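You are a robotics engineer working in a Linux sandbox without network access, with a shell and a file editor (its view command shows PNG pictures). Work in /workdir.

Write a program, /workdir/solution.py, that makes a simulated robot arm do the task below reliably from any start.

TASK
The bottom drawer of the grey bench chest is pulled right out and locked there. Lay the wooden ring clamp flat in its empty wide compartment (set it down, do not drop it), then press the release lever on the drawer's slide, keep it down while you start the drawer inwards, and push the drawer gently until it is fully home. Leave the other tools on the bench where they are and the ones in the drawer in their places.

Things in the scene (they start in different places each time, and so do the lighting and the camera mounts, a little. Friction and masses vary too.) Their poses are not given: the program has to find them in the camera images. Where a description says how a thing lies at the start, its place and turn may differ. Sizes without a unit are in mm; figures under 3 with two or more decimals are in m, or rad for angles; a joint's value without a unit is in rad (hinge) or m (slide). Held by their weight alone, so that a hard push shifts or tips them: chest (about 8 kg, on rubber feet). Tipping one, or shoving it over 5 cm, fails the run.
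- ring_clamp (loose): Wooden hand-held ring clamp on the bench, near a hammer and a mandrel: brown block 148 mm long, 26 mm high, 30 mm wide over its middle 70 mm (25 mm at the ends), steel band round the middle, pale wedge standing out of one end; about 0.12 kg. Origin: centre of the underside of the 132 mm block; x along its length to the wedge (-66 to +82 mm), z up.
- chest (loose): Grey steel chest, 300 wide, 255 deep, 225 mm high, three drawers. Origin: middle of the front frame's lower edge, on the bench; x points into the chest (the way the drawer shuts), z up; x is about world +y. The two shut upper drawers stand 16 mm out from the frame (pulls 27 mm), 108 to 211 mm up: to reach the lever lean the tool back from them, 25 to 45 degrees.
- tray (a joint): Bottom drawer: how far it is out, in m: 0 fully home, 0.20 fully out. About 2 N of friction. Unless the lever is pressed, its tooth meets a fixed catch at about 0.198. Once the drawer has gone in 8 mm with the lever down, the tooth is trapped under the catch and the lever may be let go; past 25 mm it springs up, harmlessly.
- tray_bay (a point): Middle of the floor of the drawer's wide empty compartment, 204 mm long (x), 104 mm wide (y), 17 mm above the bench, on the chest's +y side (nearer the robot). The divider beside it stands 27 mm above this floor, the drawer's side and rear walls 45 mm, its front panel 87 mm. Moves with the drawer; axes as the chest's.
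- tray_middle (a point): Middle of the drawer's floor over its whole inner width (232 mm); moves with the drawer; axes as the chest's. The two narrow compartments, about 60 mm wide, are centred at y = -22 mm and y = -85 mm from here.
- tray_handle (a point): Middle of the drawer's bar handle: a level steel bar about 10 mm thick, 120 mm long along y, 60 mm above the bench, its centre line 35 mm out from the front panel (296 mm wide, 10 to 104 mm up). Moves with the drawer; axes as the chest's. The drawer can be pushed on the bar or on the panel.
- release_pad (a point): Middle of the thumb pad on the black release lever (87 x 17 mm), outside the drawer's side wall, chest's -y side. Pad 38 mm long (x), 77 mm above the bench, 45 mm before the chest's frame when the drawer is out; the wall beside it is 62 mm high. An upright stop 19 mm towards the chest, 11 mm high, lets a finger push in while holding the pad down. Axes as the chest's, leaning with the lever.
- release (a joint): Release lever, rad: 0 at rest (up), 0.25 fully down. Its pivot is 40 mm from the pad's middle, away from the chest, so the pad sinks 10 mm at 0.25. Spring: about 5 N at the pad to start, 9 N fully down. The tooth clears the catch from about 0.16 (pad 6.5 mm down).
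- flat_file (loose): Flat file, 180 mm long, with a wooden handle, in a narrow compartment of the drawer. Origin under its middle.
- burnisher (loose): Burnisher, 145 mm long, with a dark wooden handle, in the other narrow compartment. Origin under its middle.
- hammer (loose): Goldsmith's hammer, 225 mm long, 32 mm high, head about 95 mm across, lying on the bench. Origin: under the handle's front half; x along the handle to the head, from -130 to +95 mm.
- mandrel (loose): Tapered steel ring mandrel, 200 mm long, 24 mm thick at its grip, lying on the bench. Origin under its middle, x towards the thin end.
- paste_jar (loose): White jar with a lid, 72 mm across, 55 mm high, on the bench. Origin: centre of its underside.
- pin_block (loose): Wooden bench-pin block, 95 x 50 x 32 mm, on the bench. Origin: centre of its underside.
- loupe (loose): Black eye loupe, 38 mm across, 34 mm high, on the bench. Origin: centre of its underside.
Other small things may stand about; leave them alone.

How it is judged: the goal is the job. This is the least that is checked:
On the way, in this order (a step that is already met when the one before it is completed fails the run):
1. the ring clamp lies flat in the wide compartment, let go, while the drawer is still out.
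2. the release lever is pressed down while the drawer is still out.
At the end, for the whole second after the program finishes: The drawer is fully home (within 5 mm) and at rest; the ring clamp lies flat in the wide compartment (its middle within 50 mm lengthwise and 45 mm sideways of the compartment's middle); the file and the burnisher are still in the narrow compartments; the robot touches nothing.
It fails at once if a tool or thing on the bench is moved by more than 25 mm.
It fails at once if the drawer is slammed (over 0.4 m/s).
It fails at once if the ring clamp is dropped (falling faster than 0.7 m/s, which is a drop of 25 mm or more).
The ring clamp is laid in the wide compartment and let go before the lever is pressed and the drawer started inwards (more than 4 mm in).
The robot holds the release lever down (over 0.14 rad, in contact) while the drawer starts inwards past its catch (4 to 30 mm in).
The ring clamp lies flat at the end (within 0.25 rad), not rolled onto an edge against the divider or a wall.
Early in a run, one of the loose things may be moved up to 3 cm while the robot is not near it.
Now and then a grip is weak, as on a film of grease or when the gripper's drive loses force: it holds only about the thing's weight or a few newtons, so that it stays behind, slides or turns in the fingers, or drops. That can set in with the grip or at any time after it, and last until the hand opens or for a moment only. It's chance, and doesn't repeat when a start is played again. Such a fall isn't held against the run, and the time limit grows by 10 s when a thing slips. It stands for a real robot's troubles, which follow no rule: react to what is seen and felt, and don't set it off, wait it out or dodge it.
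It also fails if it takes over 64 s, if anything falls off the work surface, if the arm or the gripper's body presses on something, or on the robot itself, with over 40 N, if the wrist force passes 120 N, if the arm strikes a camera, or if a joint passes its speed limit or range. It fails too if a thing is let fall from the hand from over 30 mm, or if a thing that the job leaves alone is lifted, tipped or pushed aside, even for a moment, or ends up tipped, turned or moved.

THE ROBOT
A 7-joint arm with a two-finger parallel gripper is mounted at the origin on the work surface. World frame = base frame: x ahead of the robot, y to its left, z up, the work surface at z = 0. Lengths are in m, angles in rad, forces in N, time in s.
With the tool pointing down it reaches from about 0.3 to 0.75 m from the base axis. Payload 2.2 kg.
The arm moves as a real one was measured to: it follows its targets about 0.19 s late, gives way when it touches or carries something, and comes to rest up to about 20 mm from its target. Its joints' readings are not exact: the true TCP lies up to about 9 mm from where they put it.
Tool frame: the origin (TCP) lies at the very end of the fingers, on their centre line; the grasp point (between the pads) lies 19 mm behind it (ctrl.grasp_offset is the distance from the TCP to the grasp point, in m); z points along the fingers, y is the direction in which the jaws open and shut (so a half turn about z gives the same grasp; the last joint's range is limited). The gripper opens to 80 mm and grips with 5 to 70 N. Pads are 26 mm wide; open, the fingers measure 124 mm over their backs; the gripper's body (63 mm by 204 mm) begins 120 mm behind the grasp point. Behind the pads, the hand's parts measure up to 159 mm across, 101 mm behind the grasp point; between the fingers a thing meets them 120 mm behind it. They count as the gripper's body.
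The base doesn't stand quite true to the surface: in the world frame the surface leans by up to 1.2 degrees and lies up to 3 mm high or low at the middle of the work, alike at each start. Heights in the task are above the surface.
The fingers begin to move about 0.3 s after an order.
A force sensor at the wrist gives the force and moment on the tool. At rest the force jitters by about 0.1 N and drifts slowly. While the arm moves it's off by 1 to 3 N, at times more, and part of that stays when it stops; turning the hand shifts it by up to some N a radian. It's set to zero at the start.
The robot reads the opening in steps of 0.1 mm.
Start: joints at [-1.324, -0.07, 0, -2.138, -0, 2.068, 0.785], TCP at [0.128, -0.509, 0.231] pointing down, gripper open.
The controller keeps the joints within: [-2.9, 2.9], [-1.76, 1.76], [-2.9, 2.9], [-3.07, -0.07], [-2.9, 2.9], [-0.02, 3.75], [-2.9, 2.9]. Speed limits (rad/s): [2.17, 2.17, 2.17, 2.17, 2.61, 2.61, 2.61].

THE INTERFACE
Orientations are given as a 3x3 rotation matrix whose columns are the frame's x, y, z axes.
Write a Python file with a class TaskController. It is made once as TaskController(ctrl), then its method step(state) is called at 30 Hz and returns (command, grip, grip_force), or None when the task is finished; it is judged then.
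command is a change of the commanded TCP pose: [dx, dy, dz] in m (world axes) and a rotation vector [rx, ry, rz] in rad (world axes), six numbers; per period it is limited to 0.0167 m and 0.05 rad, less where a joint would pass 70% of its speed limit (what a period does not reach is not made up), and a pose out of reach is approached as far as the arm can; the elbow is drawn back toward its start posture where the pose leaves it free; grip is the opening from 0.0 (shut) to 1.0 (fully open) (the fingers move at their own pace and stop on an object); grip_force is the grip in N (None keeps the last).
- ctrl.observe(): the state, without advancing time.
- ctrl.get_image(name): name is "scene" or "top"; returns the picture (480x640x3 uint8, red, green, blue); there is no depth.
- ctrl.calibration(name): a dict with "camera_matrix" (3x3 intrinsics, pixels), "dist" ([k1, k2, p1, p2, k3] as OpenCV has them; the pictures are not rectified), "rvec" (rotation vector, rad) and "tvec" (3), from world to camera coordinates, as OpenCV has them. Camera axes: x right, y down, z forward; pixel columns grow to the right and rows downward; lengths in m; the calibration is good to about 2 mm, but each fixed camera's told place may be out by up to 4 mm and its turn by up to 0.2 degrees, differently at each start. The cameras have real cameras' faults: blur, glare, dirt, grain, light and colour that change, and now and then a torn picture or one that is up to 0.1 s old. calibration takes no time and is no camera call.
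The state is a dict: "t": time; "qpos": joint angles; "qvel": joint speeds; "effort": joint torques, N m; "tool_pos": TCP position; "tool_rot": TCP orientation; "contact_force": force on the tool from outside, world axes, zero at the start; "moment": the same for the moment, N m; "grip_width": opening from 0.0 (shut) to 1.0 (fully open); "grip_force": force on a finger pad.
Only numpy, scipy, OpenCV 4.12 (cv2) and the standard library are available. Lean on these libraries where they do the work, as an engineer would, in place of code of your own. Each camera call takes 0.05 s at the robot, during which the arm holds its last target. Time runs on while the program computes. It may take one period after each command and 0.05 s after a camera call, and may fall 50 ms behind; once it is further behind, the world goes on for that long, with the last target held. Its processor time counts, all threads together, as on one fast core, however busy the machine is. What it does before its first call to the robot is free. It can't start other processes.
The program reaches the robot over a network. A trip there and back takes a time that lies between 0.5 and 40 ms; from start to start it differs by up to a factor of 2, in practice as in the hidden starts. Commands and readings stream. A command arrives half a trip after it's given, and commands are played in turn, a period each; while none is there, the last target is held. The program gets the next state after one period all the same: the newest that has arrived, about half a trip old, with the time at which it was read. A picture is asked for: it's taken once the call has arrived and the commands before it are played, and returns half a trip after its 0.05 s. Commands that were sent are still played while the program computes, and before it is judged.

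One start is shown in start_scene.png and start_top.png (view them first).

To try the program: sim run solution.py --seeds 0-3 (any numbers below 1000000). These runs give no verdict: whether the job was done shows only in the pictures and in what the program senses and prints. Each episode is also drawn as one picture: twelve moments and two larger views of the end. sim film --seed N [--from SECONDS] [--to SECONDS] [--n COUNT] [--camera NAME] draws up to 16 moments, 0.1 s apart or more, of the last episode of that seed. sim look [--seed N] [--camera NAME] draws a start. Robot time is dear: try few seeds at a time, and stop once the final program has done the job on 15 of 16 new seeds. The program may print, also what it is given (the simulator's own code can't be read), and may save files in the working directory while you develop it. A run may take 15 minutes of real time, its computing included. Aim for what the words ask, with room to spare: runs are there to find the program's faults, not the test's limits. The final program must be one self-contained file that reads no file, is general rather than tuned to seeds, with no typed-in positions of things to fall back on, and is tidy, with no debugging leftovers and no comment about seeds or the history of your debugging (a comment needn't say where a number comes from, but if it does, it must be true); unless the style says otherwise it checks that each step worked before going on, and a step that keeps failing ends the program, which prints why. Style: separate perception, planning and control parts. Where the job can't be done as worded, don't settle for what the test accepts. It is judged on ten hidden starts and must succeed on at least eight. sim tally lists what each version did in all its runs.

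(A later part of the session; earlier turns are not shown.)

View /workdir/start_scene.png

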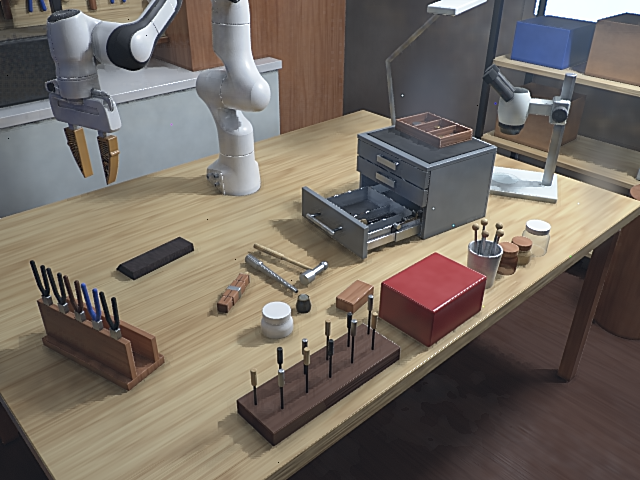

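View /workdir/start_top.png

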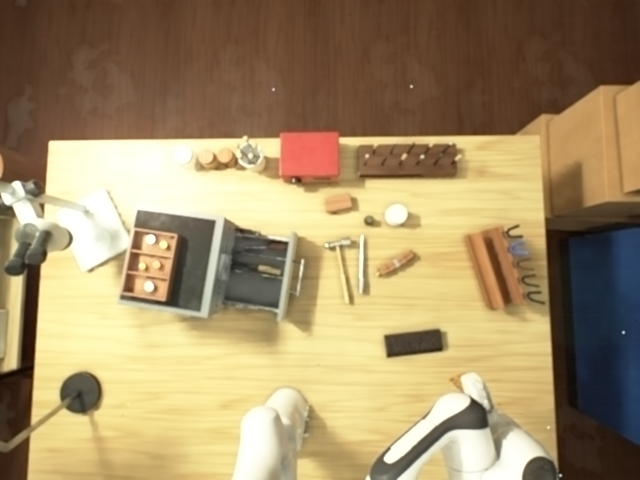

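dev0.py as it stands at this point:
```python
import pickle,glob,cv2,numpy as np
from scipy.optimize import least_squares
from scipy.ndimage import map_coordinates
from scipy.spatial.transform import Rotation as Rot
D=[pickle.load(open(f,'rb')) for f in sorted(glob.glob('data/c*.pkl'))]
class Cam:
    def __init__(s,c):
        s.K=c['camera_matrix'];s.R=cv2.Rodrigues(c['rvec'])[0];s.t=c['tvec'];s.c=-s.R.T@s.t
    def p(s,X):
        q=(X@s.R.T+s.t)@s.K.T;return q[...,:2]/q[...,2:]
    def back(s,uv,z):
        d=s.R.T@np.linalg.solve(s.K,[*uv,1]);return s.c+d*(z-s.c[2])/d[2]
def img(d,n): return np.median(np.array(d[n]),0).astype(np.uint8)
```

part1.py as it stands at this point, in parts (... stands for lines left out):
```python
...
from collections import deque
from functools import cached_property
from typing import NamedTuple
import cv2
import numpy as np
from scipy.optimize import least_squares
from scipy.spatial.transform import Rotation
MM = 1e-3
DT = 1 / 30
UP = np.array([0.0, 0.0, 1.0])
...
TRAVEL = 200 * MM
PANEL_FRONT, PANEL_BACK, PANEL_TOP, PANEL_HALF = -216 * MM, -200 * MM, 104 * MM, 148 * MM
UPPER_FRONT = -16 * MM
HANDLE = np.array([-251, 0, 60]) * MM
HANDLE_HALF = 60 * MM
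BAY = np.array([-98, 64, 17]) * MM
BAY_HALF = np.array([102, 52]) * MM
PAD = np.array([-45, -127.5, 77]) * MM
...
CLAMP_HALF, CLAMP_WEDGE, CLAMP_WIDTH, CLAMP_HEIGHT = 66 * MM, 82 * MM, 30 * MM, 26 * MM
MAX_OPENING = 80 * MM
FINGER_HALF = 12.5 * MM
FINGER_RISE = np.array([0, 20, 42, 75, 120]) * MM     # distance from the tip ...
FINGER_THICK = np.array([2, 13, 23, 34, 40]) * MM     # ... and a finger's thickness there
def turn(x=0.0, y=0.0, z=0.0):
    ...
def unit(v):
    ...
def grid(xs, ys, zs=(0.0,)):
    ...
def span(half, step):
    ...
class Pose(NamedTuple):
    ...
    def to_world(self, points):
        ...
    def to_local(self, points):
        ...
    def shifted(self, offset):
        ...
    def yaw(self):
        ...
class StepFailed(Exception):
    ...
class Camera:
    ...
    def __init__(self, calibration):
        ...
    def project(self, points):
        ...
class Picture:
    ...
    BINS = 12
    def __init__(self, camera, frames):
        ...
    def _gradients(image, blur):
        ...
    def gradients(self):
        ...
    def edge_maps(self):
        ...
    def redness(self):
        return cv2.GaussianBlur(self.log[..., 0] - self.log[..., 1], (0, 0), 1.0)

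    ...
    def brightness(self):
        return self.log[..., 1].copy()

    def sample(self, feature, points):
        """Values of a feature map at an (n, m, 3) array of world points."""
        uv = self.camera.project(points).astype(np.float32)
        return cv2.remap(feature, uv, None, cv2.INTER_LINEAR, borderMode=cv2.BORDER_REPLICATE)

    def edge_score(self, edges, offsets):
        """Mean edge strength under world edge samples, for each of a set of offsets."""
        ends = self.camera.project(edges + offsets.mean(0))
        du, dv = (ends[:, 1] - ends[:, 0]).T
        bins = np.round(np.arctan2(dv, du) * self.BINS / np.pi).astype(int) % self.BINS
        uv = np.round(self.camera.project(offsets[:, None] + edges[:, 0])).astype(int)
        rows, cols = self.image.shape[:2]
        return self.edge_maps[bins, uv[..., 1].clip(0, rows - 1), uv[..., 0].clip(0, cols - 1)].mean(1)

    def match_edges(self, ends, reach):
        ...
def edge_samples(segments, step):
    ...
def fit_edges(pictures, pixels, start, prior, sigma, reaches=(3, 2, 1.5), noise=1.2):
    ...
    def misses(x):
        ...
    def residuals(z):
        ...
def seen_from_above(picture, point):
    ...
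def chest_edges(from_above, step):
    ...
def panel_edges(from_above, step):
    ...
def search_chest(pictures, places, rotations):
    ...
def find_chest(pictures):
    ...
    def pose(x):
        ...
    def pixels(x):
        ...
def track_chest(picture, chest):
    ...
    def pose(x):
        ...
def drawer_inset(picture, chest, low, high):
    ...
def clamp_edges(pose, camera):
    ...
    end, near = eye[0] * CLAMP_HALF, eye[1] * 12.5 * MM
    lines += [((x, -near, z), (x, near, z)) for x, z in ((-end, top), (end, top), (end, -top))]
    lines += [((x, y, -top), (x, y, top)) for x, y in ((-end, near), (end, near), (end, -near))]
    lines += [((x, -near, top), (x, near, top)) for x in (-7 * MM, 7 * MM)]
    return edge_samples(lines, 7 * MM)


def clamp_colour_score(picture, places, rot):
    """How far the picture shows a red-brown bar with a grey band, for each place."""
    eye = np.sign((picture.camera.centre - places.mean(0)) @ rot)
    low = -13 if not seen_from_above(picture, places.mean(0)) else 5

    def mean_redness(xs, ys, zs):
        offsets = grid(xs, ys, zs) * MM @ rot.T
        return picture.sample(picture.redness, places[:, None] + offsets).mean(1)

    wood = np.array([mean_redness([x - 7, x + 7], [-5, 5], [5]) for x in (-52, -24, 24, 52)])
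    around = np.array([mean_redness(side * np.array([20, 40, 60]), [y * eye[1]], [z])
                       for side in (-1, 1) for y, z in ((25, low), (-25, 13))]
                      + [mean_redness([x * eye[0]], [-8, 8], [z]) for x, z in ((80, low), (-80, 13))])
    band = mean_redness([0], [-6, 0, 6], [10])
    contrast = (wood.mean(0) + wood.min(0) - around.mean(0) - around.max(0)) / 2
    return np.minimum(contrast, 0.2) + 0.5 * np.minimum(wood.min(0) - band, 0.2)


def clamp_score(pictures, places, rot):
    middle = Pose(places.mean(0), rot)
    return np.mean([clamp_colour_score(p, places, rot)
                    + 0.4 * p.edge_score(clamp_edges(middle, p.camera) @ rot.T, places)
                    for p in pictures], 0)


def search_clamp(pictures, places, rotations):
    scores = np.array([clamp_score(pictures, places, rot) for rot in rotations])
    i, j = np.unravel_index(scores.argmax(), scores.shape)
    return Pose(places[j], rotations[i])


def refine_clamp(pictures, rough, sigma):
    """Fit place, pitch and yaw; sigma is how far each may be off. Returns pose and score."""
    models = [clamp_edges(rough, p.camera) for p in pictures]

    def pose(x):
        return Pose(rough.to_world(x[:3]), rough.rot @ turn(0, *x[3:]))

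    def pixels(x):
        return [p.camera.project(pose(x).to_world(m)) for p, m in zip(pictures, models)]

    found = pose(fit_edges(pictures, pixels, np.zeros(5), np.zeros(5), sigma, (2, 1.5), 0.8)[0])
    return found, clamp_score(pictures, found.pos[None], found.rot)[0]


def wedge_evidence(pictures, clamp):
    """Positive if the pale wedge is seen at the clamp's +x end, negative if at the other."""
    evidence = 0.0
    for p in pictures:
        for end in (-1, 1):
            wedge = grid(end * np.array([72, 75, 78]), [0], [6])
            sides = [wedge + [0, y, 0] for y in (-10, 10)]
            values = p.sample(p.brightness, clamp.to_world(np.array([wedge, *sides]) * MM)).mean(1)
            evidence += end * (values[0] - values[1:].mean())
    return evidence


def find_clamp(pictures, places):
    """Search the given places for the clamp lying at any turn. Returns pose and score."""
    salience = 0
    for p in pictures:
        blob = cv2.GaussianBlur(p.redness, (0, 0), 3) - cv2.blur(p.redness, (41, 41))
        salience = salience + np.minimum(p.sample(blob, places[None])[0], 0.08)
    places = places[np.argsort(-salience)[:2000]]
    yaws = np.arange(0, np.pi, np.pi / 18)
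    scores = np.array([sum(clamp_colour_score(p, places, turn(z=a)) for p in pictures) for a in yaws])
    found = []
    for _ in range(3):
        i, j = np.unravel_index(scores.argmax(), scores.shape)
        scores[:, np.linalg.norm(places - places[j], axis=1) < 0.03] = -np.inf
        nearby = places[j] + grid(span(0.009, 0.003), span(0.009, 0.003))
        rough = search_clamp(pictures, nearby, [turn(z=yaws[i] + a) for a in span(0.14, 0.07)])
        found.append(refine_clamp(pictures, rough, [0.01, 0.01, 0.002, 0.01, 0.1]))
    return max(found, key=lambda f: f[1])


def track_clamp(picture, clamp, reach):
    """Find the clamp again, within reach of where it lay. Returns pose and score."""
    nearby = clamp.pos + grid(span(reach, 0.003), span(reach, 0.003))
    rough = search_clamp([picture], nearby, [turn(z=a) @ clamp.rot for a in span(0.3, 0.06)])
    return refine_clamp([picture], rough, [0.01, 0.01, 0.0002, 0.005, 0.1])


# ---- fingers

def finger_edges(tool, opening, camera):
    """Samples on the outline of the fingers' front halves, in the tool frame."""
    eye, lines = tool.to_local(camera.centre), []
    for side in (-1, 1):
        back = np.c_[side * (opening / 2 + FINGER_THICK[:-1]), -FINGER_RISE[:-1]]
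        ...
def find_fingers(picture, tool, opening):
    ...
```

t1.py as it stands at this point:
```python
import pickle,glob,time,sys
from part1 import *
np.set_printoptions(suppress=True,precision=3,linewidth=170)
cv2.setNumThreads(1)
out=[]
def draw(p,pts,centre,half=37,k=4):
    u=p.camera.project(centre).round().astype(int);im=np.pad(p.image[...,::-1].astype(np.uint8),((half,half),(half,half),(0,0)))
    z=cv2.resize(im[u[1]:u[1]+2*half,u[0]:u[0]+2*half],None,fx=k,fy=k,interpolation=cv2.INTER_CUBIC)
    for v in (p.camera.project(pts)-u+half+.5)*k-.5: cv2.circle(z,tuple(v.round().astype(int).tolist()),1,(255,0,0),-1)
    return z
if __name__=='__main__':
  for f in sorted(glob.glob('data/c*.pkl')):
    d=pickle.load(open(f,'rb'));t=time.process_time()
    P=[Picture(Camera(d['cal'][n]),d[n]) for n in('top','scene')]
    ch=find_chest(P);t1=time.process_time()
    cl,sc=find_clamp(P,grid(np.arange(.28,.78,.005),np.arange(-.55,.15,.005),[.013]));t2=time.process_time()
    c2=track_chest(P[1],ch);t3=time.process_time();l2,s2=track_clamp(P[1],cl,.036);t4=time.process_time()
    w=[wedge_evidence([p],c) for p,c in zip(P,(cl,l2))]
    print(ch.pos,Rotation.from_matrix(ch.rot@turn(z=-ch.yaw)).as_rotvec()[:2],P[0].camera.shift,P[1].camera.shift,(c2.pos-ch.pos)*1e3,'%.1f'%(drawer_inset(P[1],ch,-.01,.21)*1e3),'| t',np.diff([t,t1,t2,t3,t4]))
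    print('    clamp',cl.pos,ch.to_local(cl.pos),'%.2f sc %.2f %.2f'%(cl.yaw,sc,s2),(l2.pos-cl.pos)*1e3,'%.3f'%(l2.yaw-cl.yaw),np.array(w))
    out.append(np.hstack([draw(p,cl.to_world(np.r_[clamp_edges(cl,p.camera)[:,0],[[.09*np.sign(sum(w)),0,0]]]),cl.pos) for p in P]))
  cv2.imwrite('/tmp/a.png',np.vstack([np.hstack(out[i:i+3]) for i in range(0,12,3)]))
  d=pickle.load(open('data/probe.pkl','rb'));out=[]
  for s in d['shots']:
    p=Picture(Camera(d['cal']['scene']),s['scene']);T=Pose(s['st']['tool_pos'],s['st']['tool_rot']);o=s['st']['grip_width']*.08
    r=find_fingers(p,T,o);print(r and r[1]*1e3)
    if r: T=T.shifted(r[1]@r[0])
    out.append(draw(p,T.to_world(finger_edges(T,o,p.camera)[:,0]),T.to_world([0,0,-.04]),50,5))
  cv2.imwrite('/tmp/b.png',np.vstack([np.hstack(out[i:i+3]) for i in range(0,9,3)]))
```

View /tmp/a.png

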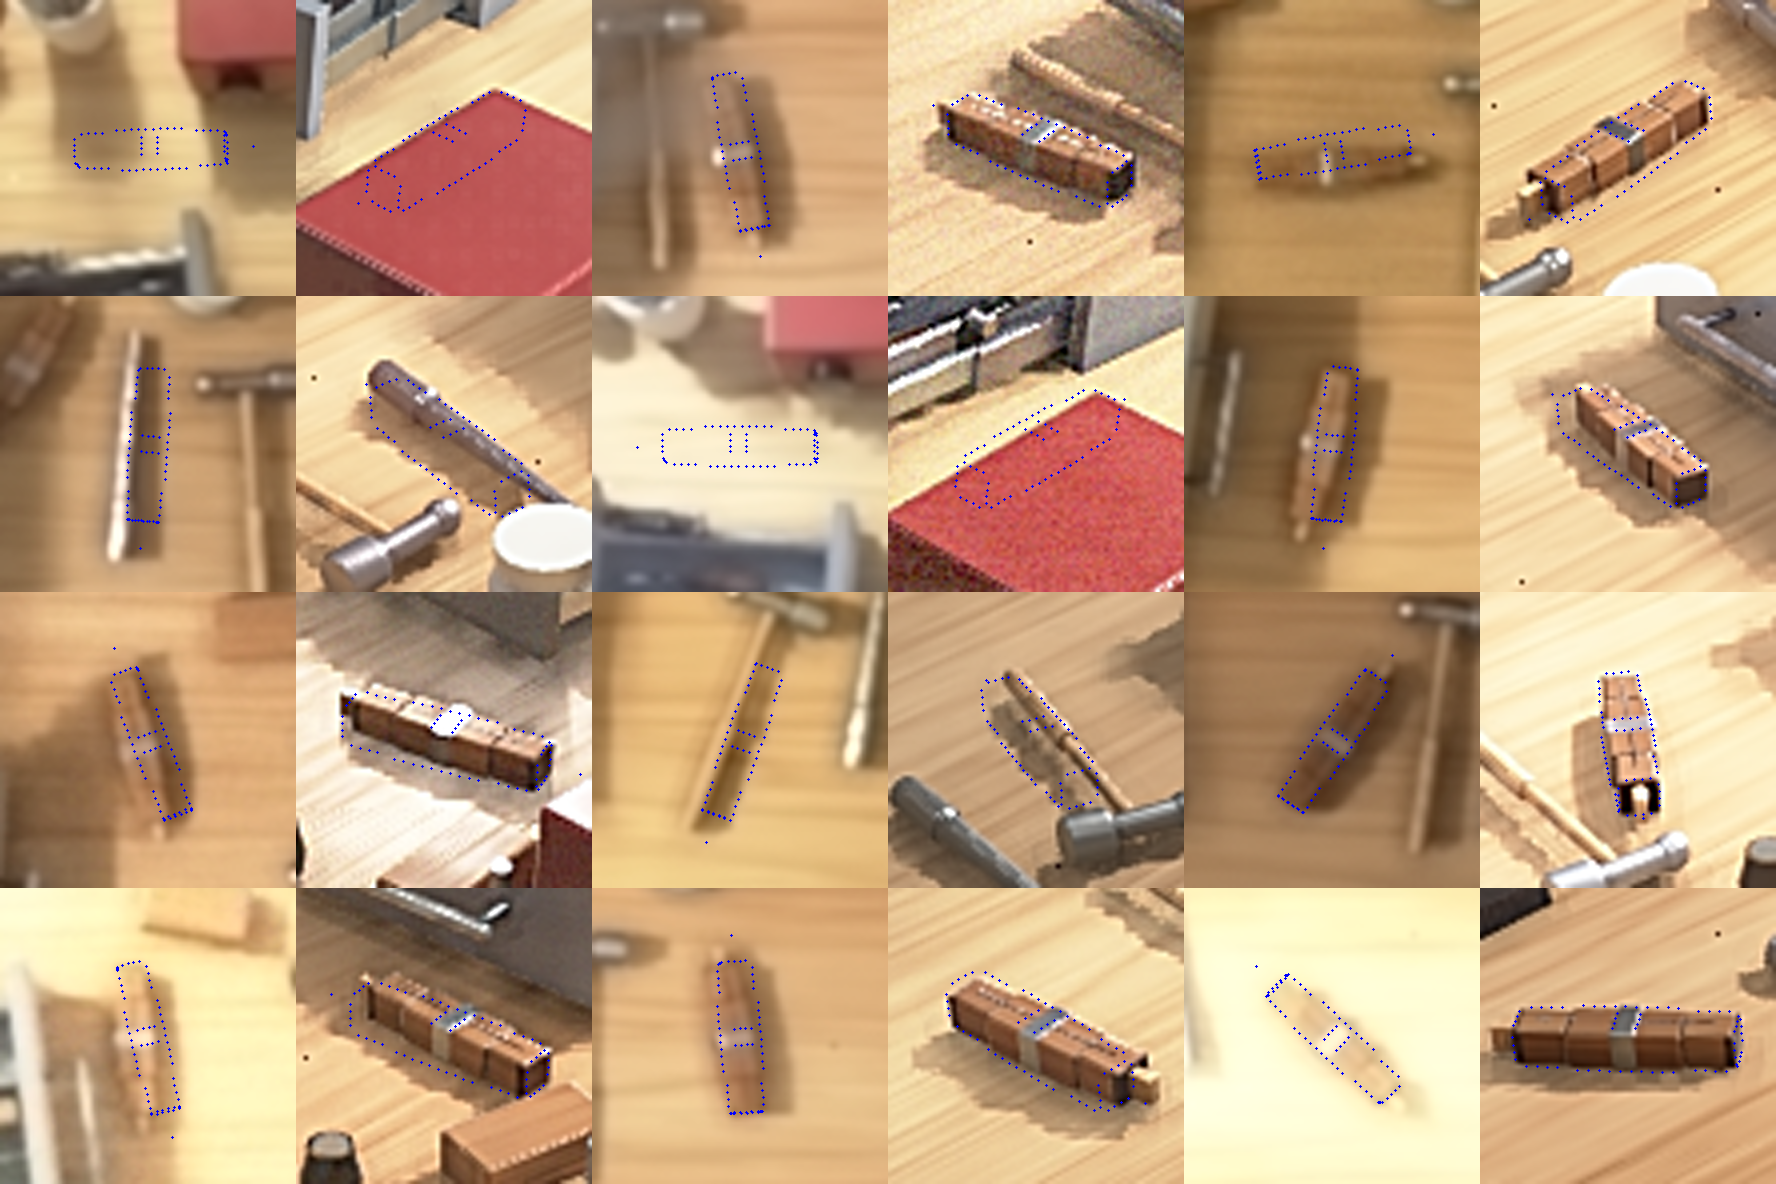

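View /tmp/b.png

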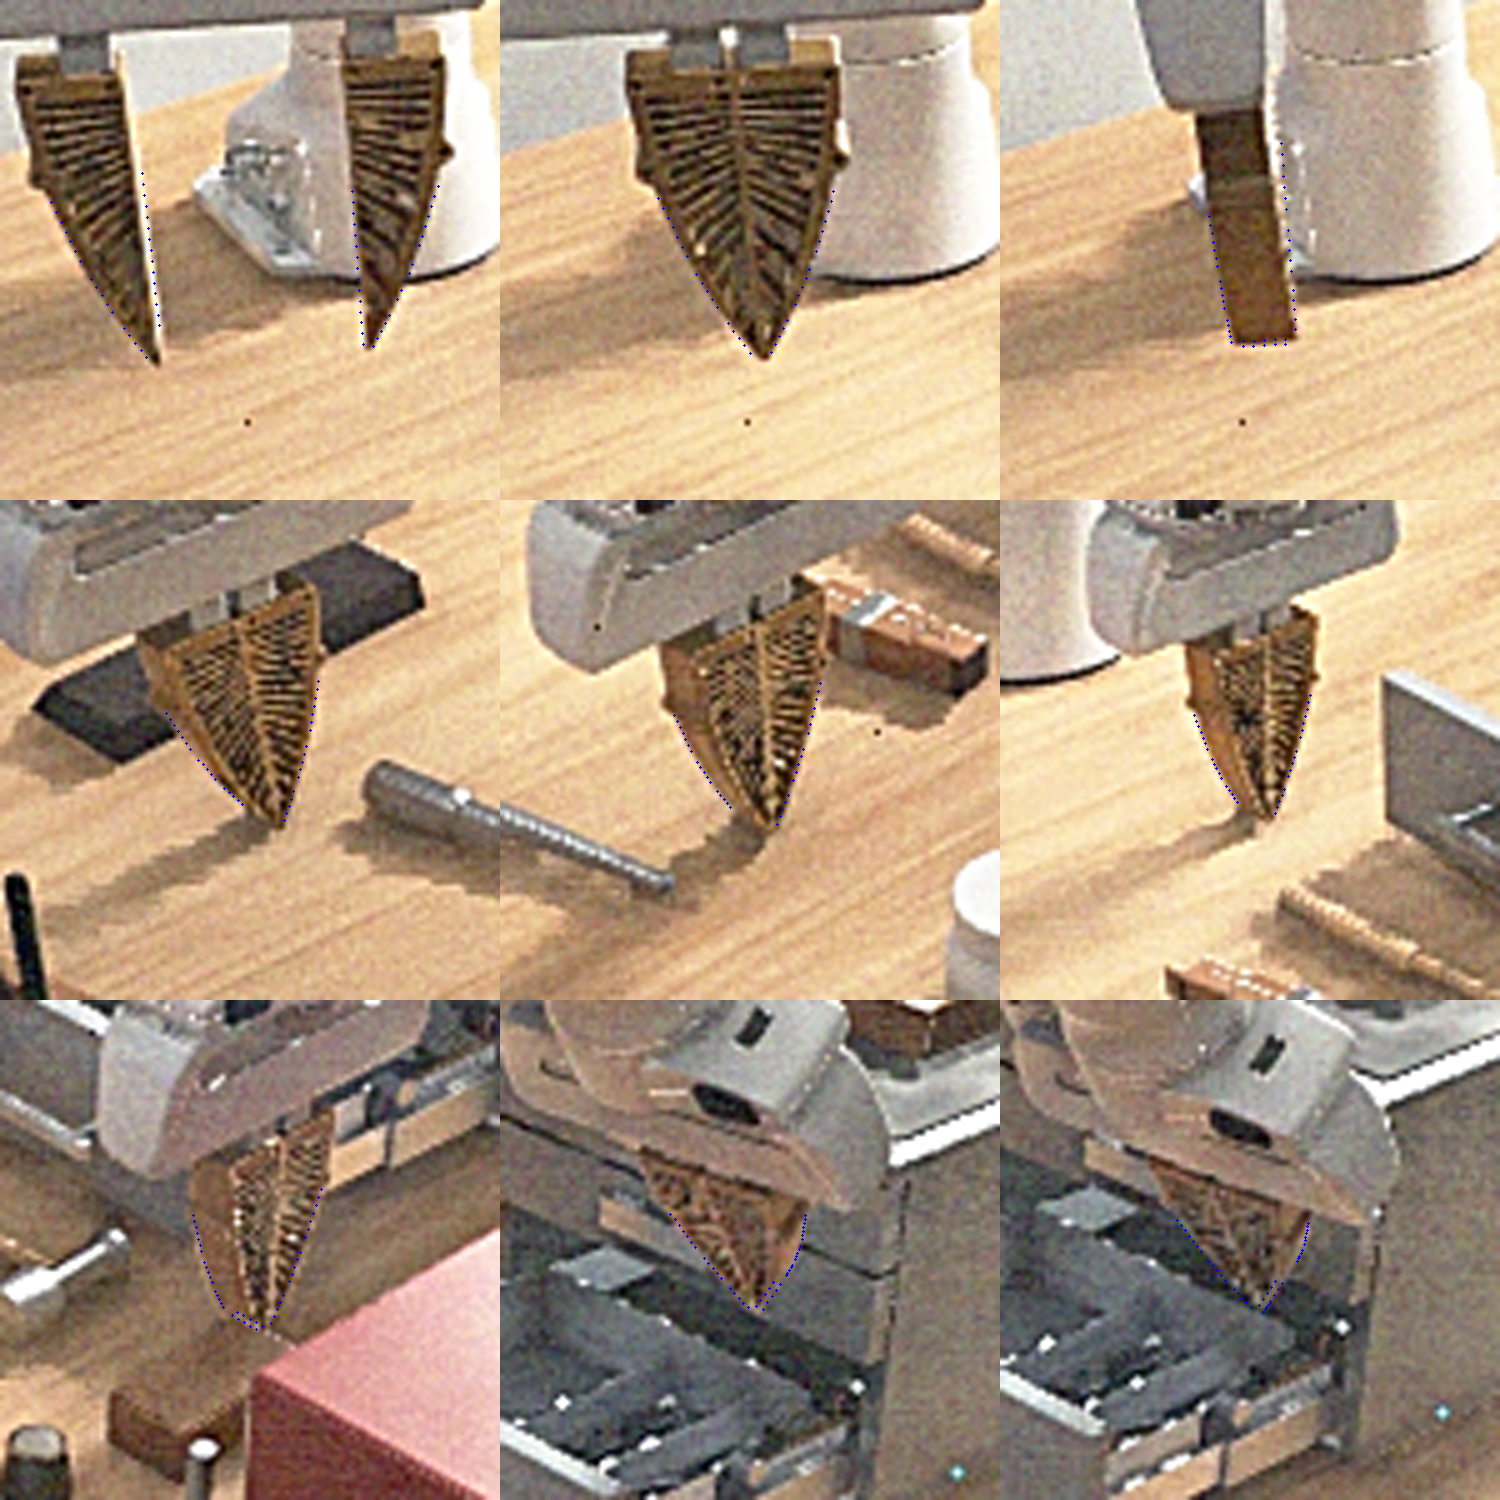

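```bash
cd /workdir; python3 - <<'E'
from dev0 import *
for n,nm,sl in(('top','a',np.s_[160:320,240:460]),('scene','b',np.s_[190:350,170:390])):
  out=[]
  for d in D:
    L=np.log(cv2.GaussianBlur(img(d,n).astype(np.float32),(0,0),.8)+10)[sl]
    f=L[...,0]-L[...,1]-.4*(L[...,1]-L[...,2]);f=f-np.median(f)
    out.append(cv2.resize(np.clip(80+f*600,0,255).astype(np.uint8),None,fx=2,fy=2))
  cv2.imwrite('/tmp/%s.png'%nm,np.vstack([np.hstack(out[i:i+4]) for i in range(0,12,4)]))
E
```

View /tmp/a.png

View /tmp/b.png

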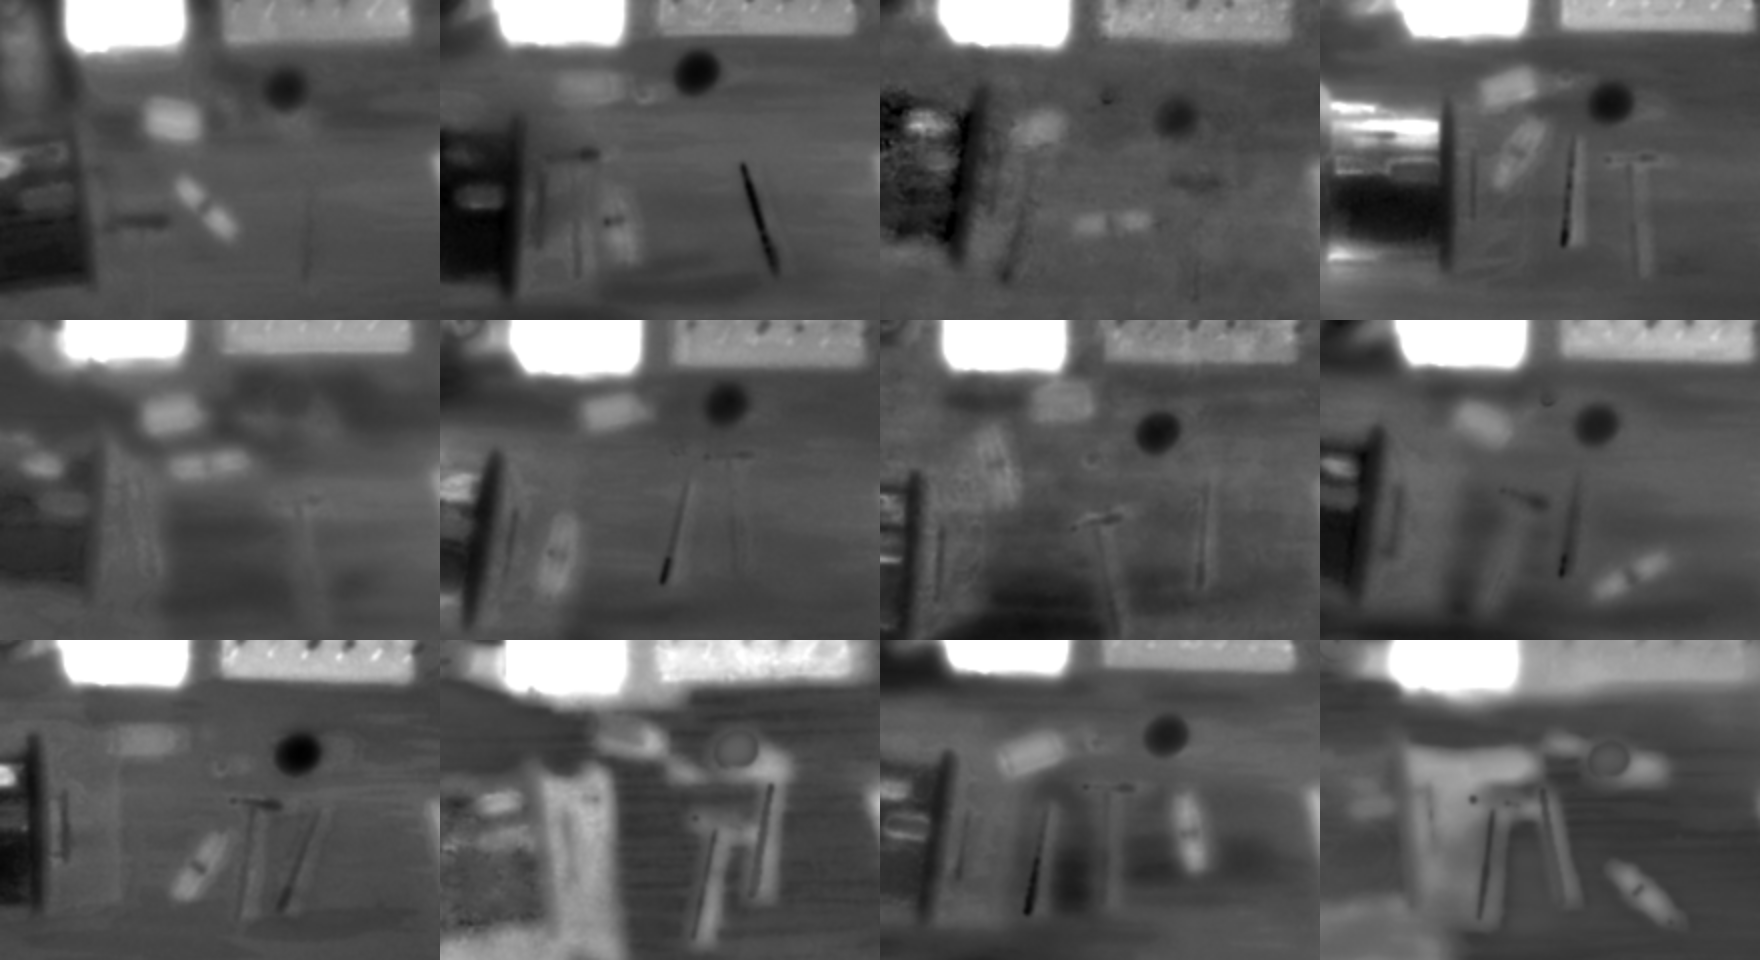

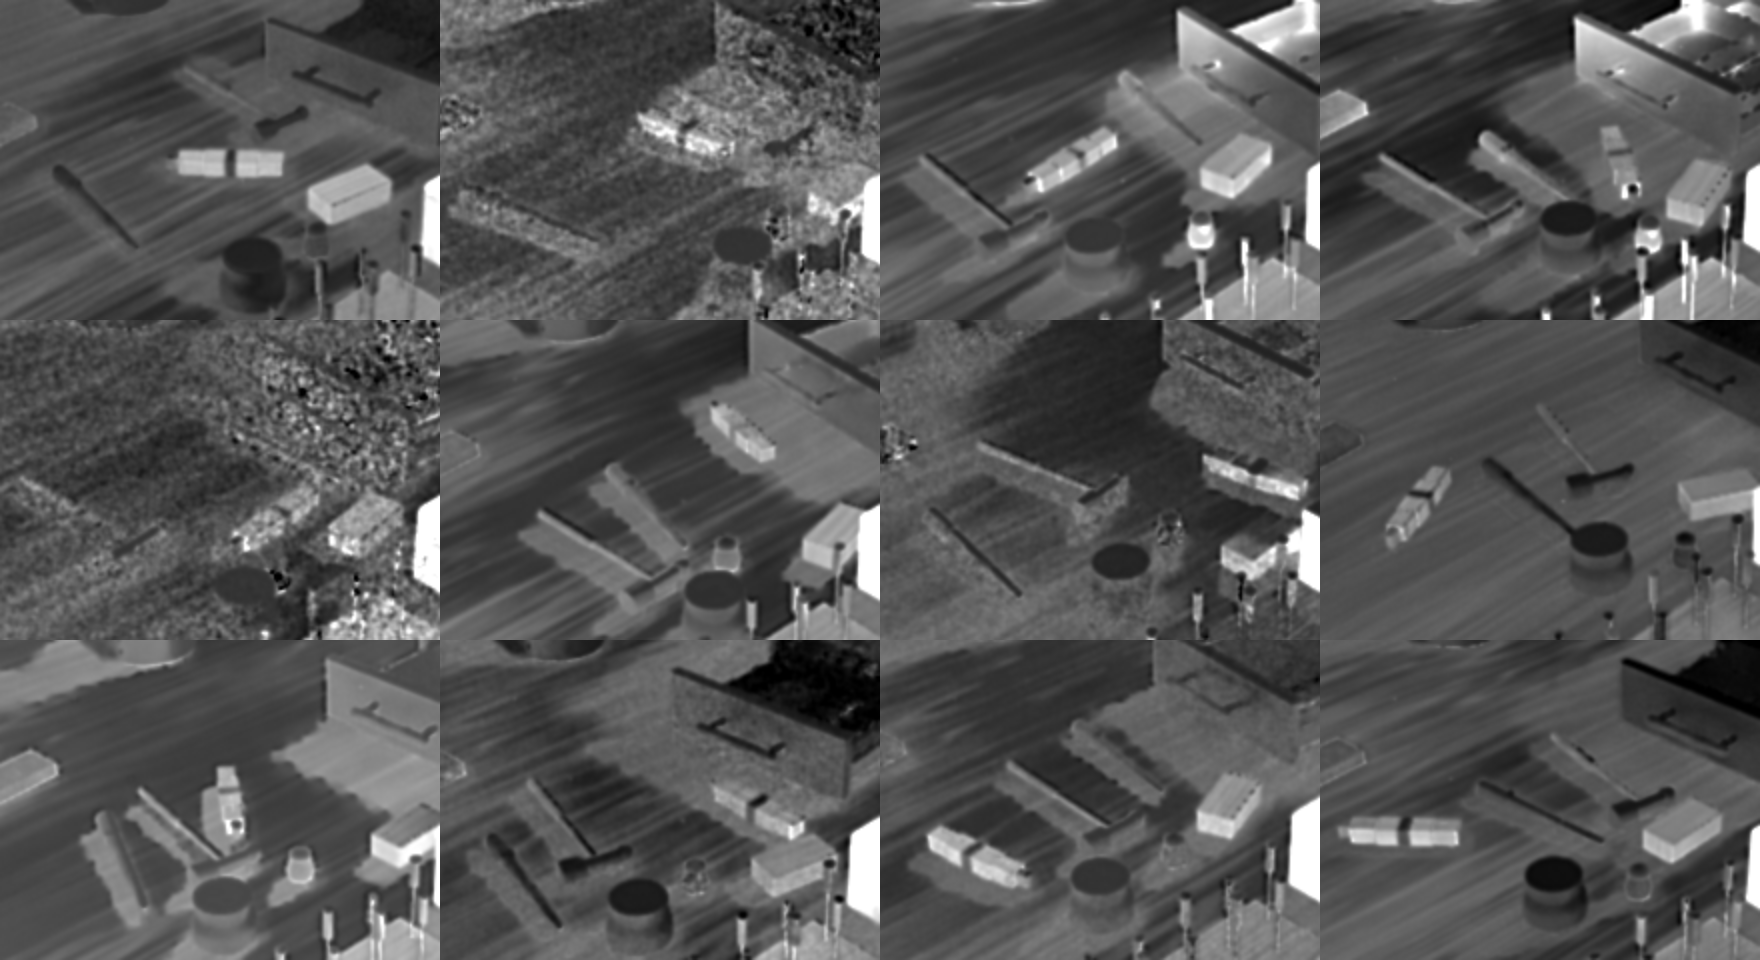

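```bash
cd /workdir; python3 - <<'E'
s=open('part1.py').read()
a=s.index('def clamp_colour_score');b=s.index('# ---- fingers')
s=s[:a]+'''def clamp_colour_score(picture, places, rot):
    """How far the picture shows a red-brown bar with a grey band, for each place."""
    eye = np.sign((picture.camera.centre - places.mean(0)) @ rot)
    low = 5 if seen_from_above(picture, places.mean(0)) else -13

    def mean_redness(xs, ys, zs):
        return picture.sample_around(picture.redness, places, grid(xs, ys, zs) * MM @ rot.T).mean(0)

    wood = np.array([mean_redness([x - 7, x + 7], [5 * eye[1]], [0, 10]) for x in (-52, -24, 24, 52)])
    around = np.array([mean_redness(side * np.array([20, 40, 60]), [y * eye[1]], [z])
                       for side in (-1, 1) for y, z in ((25, low), (-25, 13))]
                      + [mean_redness([x * eye[0]], [-8, 8], [z]) for x, z in ((80, low), (-80, 13))])
    band = mean_redness([0], [-6, 0, 6], [13])
    contrast = (wood.mean(0) + wood.min(0) - around.mean(0) - around.max(0)) / 2
    return np.minimum(contrast, 0.2) + 0.5 * np.minimum(wood.min(0) - band, 0.15)


def clamp_score(picture, places, rot):
    edges = clamp_edges(Pose(places.mean(0), rot), picture.camera) @ rot.T
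    return clamp_colour_score(picture, places, rot) + 0.5 * picture.edge_score(edges, places)


def fit_clamp(picture, places, rotations, sigma):
    """Search places and rotations, then fit place, pitch and yaw, each free by its sigma.

    Returns the pose and its score."""
    scores = np.array([clamp_score(picture, places, rot) for rot in rotations])
    i, j = np.unravel_index(scores.argmax(), scores.shape)
    rough = Pose(places[j], rotations[i])
    model = clamp_edges(rough, picture.camera)

    def pose(x):
        return Pose(rough.to_world(x[:3]), rough.rot @ turn(0, *x[3:]))

    x, _ = fit_edges([picture], lambda x: [picture.camera.project(pose(x).to_world(model))],
                     np.zeros(5), np.zeros(5), sigma, (2, 1.5), 0.8)
    found = pose(x)
    return found, clamp_score(picture, found.pos[None], found.rot)[0]


def track_clamp(picture, clamp, reach):
    """Find the lying clamp within reach of a pose. Returns pose and score."""
    nearby = clamp.pos + grid(span(reach, 0.003), span(reach, 0.003))
    return fit_clamp(picture, nearby, [turn(z=a) @ clamp.rot for a in span(0.2 + 3 * reach, 0.05)],
                     [0.01, 0.01, 0.0001, 0.002, 0.1])


def find_clamp(top, side, places):
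    """Search the given places for the clamp lying at any turn. Returns pose and score."""
    rotations = [turn(z=a) for a in np.arange(16) * np.pi / 16]
    scores = np.array([clamp_colour_score(side, places, rot) + clamp_colour_score(top, places, rot)
                       for rot in rotations])
    found = []
    for _ in range(4):
        i, j = np.unravel_index(scores.argmax(), scores.shape)
        scores[:, np.linalg.norm(places - places[j], axis=1) < 0.03] = -np.inf
        clamp, score = track_clamp(side, Pose(places[j], rotations[i]), 0.015)
        vote = clamp_colour_score(top, clamp.pos[None], clamp.rot)[0]
        found.append((score + vote, clamp, score))
    print(np.array([f[0] for f in found]),np.array([f[2] for f in found])) #DBG
    return max(found, key=lambda f: f[0])[1:]


def wedge_evidence(picture, clamp):
    """Positive if the pale wedge is seen at the clamp's +x end, negative if at the other.

    Only the end that faces the camera tells: it shows either the wedge or its dark end grain."""
    eye = unit(clamp.to_local(picture.camera.centre))
    end = np.sign(eye[0])
    spot = grid(end * np.array([72, 75, 78]), [-2, 2], [5]) * MM
    flank = grid(end * np.array([40, 50, 60]), [np.sign(eye[1]) * 0.0125 / MM], [-4, 4]) * MM
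    values = picture.sample(picture.brightness, clamp.to_world(np.array([spot, flank]))).mean(1)
    return end, values[0] - values[1], eye[0]


'''+s[b:]
s=s.replace('''    def edge_score(''','''    def sample_around(self, feature, places, offsets):
        """Values of a feature map at each offset (rows) from each place (columns)."""
        matrix = self.camera.projection.astype(np.float32)
        q = (np.float32(offsets) @ matrix[:, :3].T)[..., None] + (matrix[:, :3] @ np.float32(places.T) + matrix[:, 3:])
        u, v = (q[:, k] / q[:, 2] + np.float32(self.camera.shift[k]) for k in (0, 1))
        return cv2.remap(feature, u, v, cv2.INTER_LINEAR, borderMode=cv2.BORDER_REPLICATE)

    def edge_score(''')
s=s.replace("cv2.GaussianBlur(self.log[..., 0] - self.log[..., 1], (0, 0), 1.0)","cv2.GaussianBlur(cv2.transform(self.log, np.array([[1, -1.25, 0.25]])), (0, 0), 1.0)")
open('part1.py','w').write(s)
s=open('t1.py').read()
s=s.replace("find_clamp(P,","find_clamp(*P,").replace(".005),np",".006),np").replace(".15,.005",".15,.006")
s=s.replace("w=[wedge_evidence([p],c) for p,c in zip(P,(cl,l2))]","w=wedge_evidence(P[1],cl)").replace("np.sign(sum(w))","w[0]")
s=s.replace("    print(ch.pos,Rot","    0 and print(ch.pos,Rot").replace("np.array(w))","np.array(w),'%.2f'%(t2-t1))")
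open('t1.py','w').write(s)
E
OMP_NUM_THREADS=1 OPENBLAS_NUM_THREADS=1 python3 t1.py | head -24
```

View /tmp/a.png

```text
[0.516 0.23  0.227 0.244] [0.44  0.304 0.277 0.251]
    clamp [ 0.508 -0.216  0.013] [-0.419  0.027  0.019] 0.80 sc 0.44 0.44 [-0.059  0.071  0.   ] -0.005 [1.    0.702 0.056] 0.80
[0.402 0.107 0.132 0.116] [0.38  0.12  0.149 0.111]
    clamp [ 0.483 -0.169  0.013] [-0.375  0.01   0.016] 0.22 sc 0.38 0.39 [-1.751 -0.207  0.001] -0.002 [1.    0.152 0.506] 0.79
[0.45  0.255 0.249 0.214] [0.402 0.271 0.253 0.257]
    clamp [ 0.488 -0.268  0.013] [-0.458  0.032  0.017] 1.68 sc 0.40 0.40 [ 0.065 -0.003 -0.001] 0.001 [-1.     0.319 -0.564] 0.76
[0.316 0.253 0.038 0.266] [0.333 0.272 0.16  0.232]
    clamp [ 0.724 -0.047  0.013] [-0.196 -0.203  0.015] 1.64 sc 0.33 0.33 [-0.244  0.123  0.   ] 0.004 [-1.     1.148 -0.687] 0.60
[0.26  0.286 0.263 0.373] [0.307 0.313 0.309 0.333]
    clamp [ 0.611 -0.225  0.013] [-0.392 -0.112  0.016] 1.71 sc 0.33 0.33 [-0.009 -0.11  -0.   ] 0.000 [-1.     0.439 -0.632] 0.60
[0.189 0.326 0.25  0.22 ] [0.264 0.299 0.284 0.238]
    clamp [ 0.462 -0.06   0.013] [-0.336  0.002  0.017] 3.00 sc 0.30 0.29 [0.614 4.208 0.   ] -0.071 [-1.    -0.441 -0.707] 0.71
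[0.436 0.158 0.138 0.092] [0.397 0.139 0.129 0.133]
    clamp [ 0.619 -0.068  0.013] [-0.332 -0.177  0.016] 0.28 sc 0.40 0.41 [ 0.189 -2.548  0.001] 0.069 [1.    1.154 0.359] 0.77
[0.368 0.089 0.101 0.021] [0.31  0.12  0.105 0.07 ]
    clamp [ 0.433 -0.379  0.013] [-0.653  0.039  0.018] 2.07 sc 0.31 0.31 [-0.006 -0.047 -0.001] 0.002 [-1.     0.399 -0.729] 0.57
[0.347 0.158 0.14  0.195] [0.293 0.16  0.164 0.182]
    clamp [ 0.476 -0.217  0.013] [-0.474  0.075  0.017] 2.56 sc 0.29 0.29 [-0.106  0.028 -0.001] -0.001 [-1.     0.889 -0.846] 0.60
[0.314 0.264 0.277 0.322] [0.315 0.283 0.284 0.326]
    clamp [ 0.593 -0.122  0.013] [-0.299 -0.078  0.014] 0.06 sc 0.33 0.33 [ 0.089  0.031 -0.   ] -0.000 [1.    0.376 0.553] 0.63
[0.498 0.107 0.215 0.135] [0.43  0.123 0.198 0.15 ]
    clamp [ 0.518 -0.411  0.013] [-0.637 -0.078  0.018] 0.16 sc 0.43 0.43 [ 1.045 -0.586 -0.001] -0.003 [1.    0.263 0.606] 0.52
[0.537 0.292 0.288 0.288] [0.475 0.326 0.307 0.325]
    clamp [ 0.43  -0.395  0.013] [-0.593  0.154  0.018] 0.80 sc 0.47 0.47 [-0.461  0.027 -0.001] 0.001 [1.    1.136 0.202] 0.54
```

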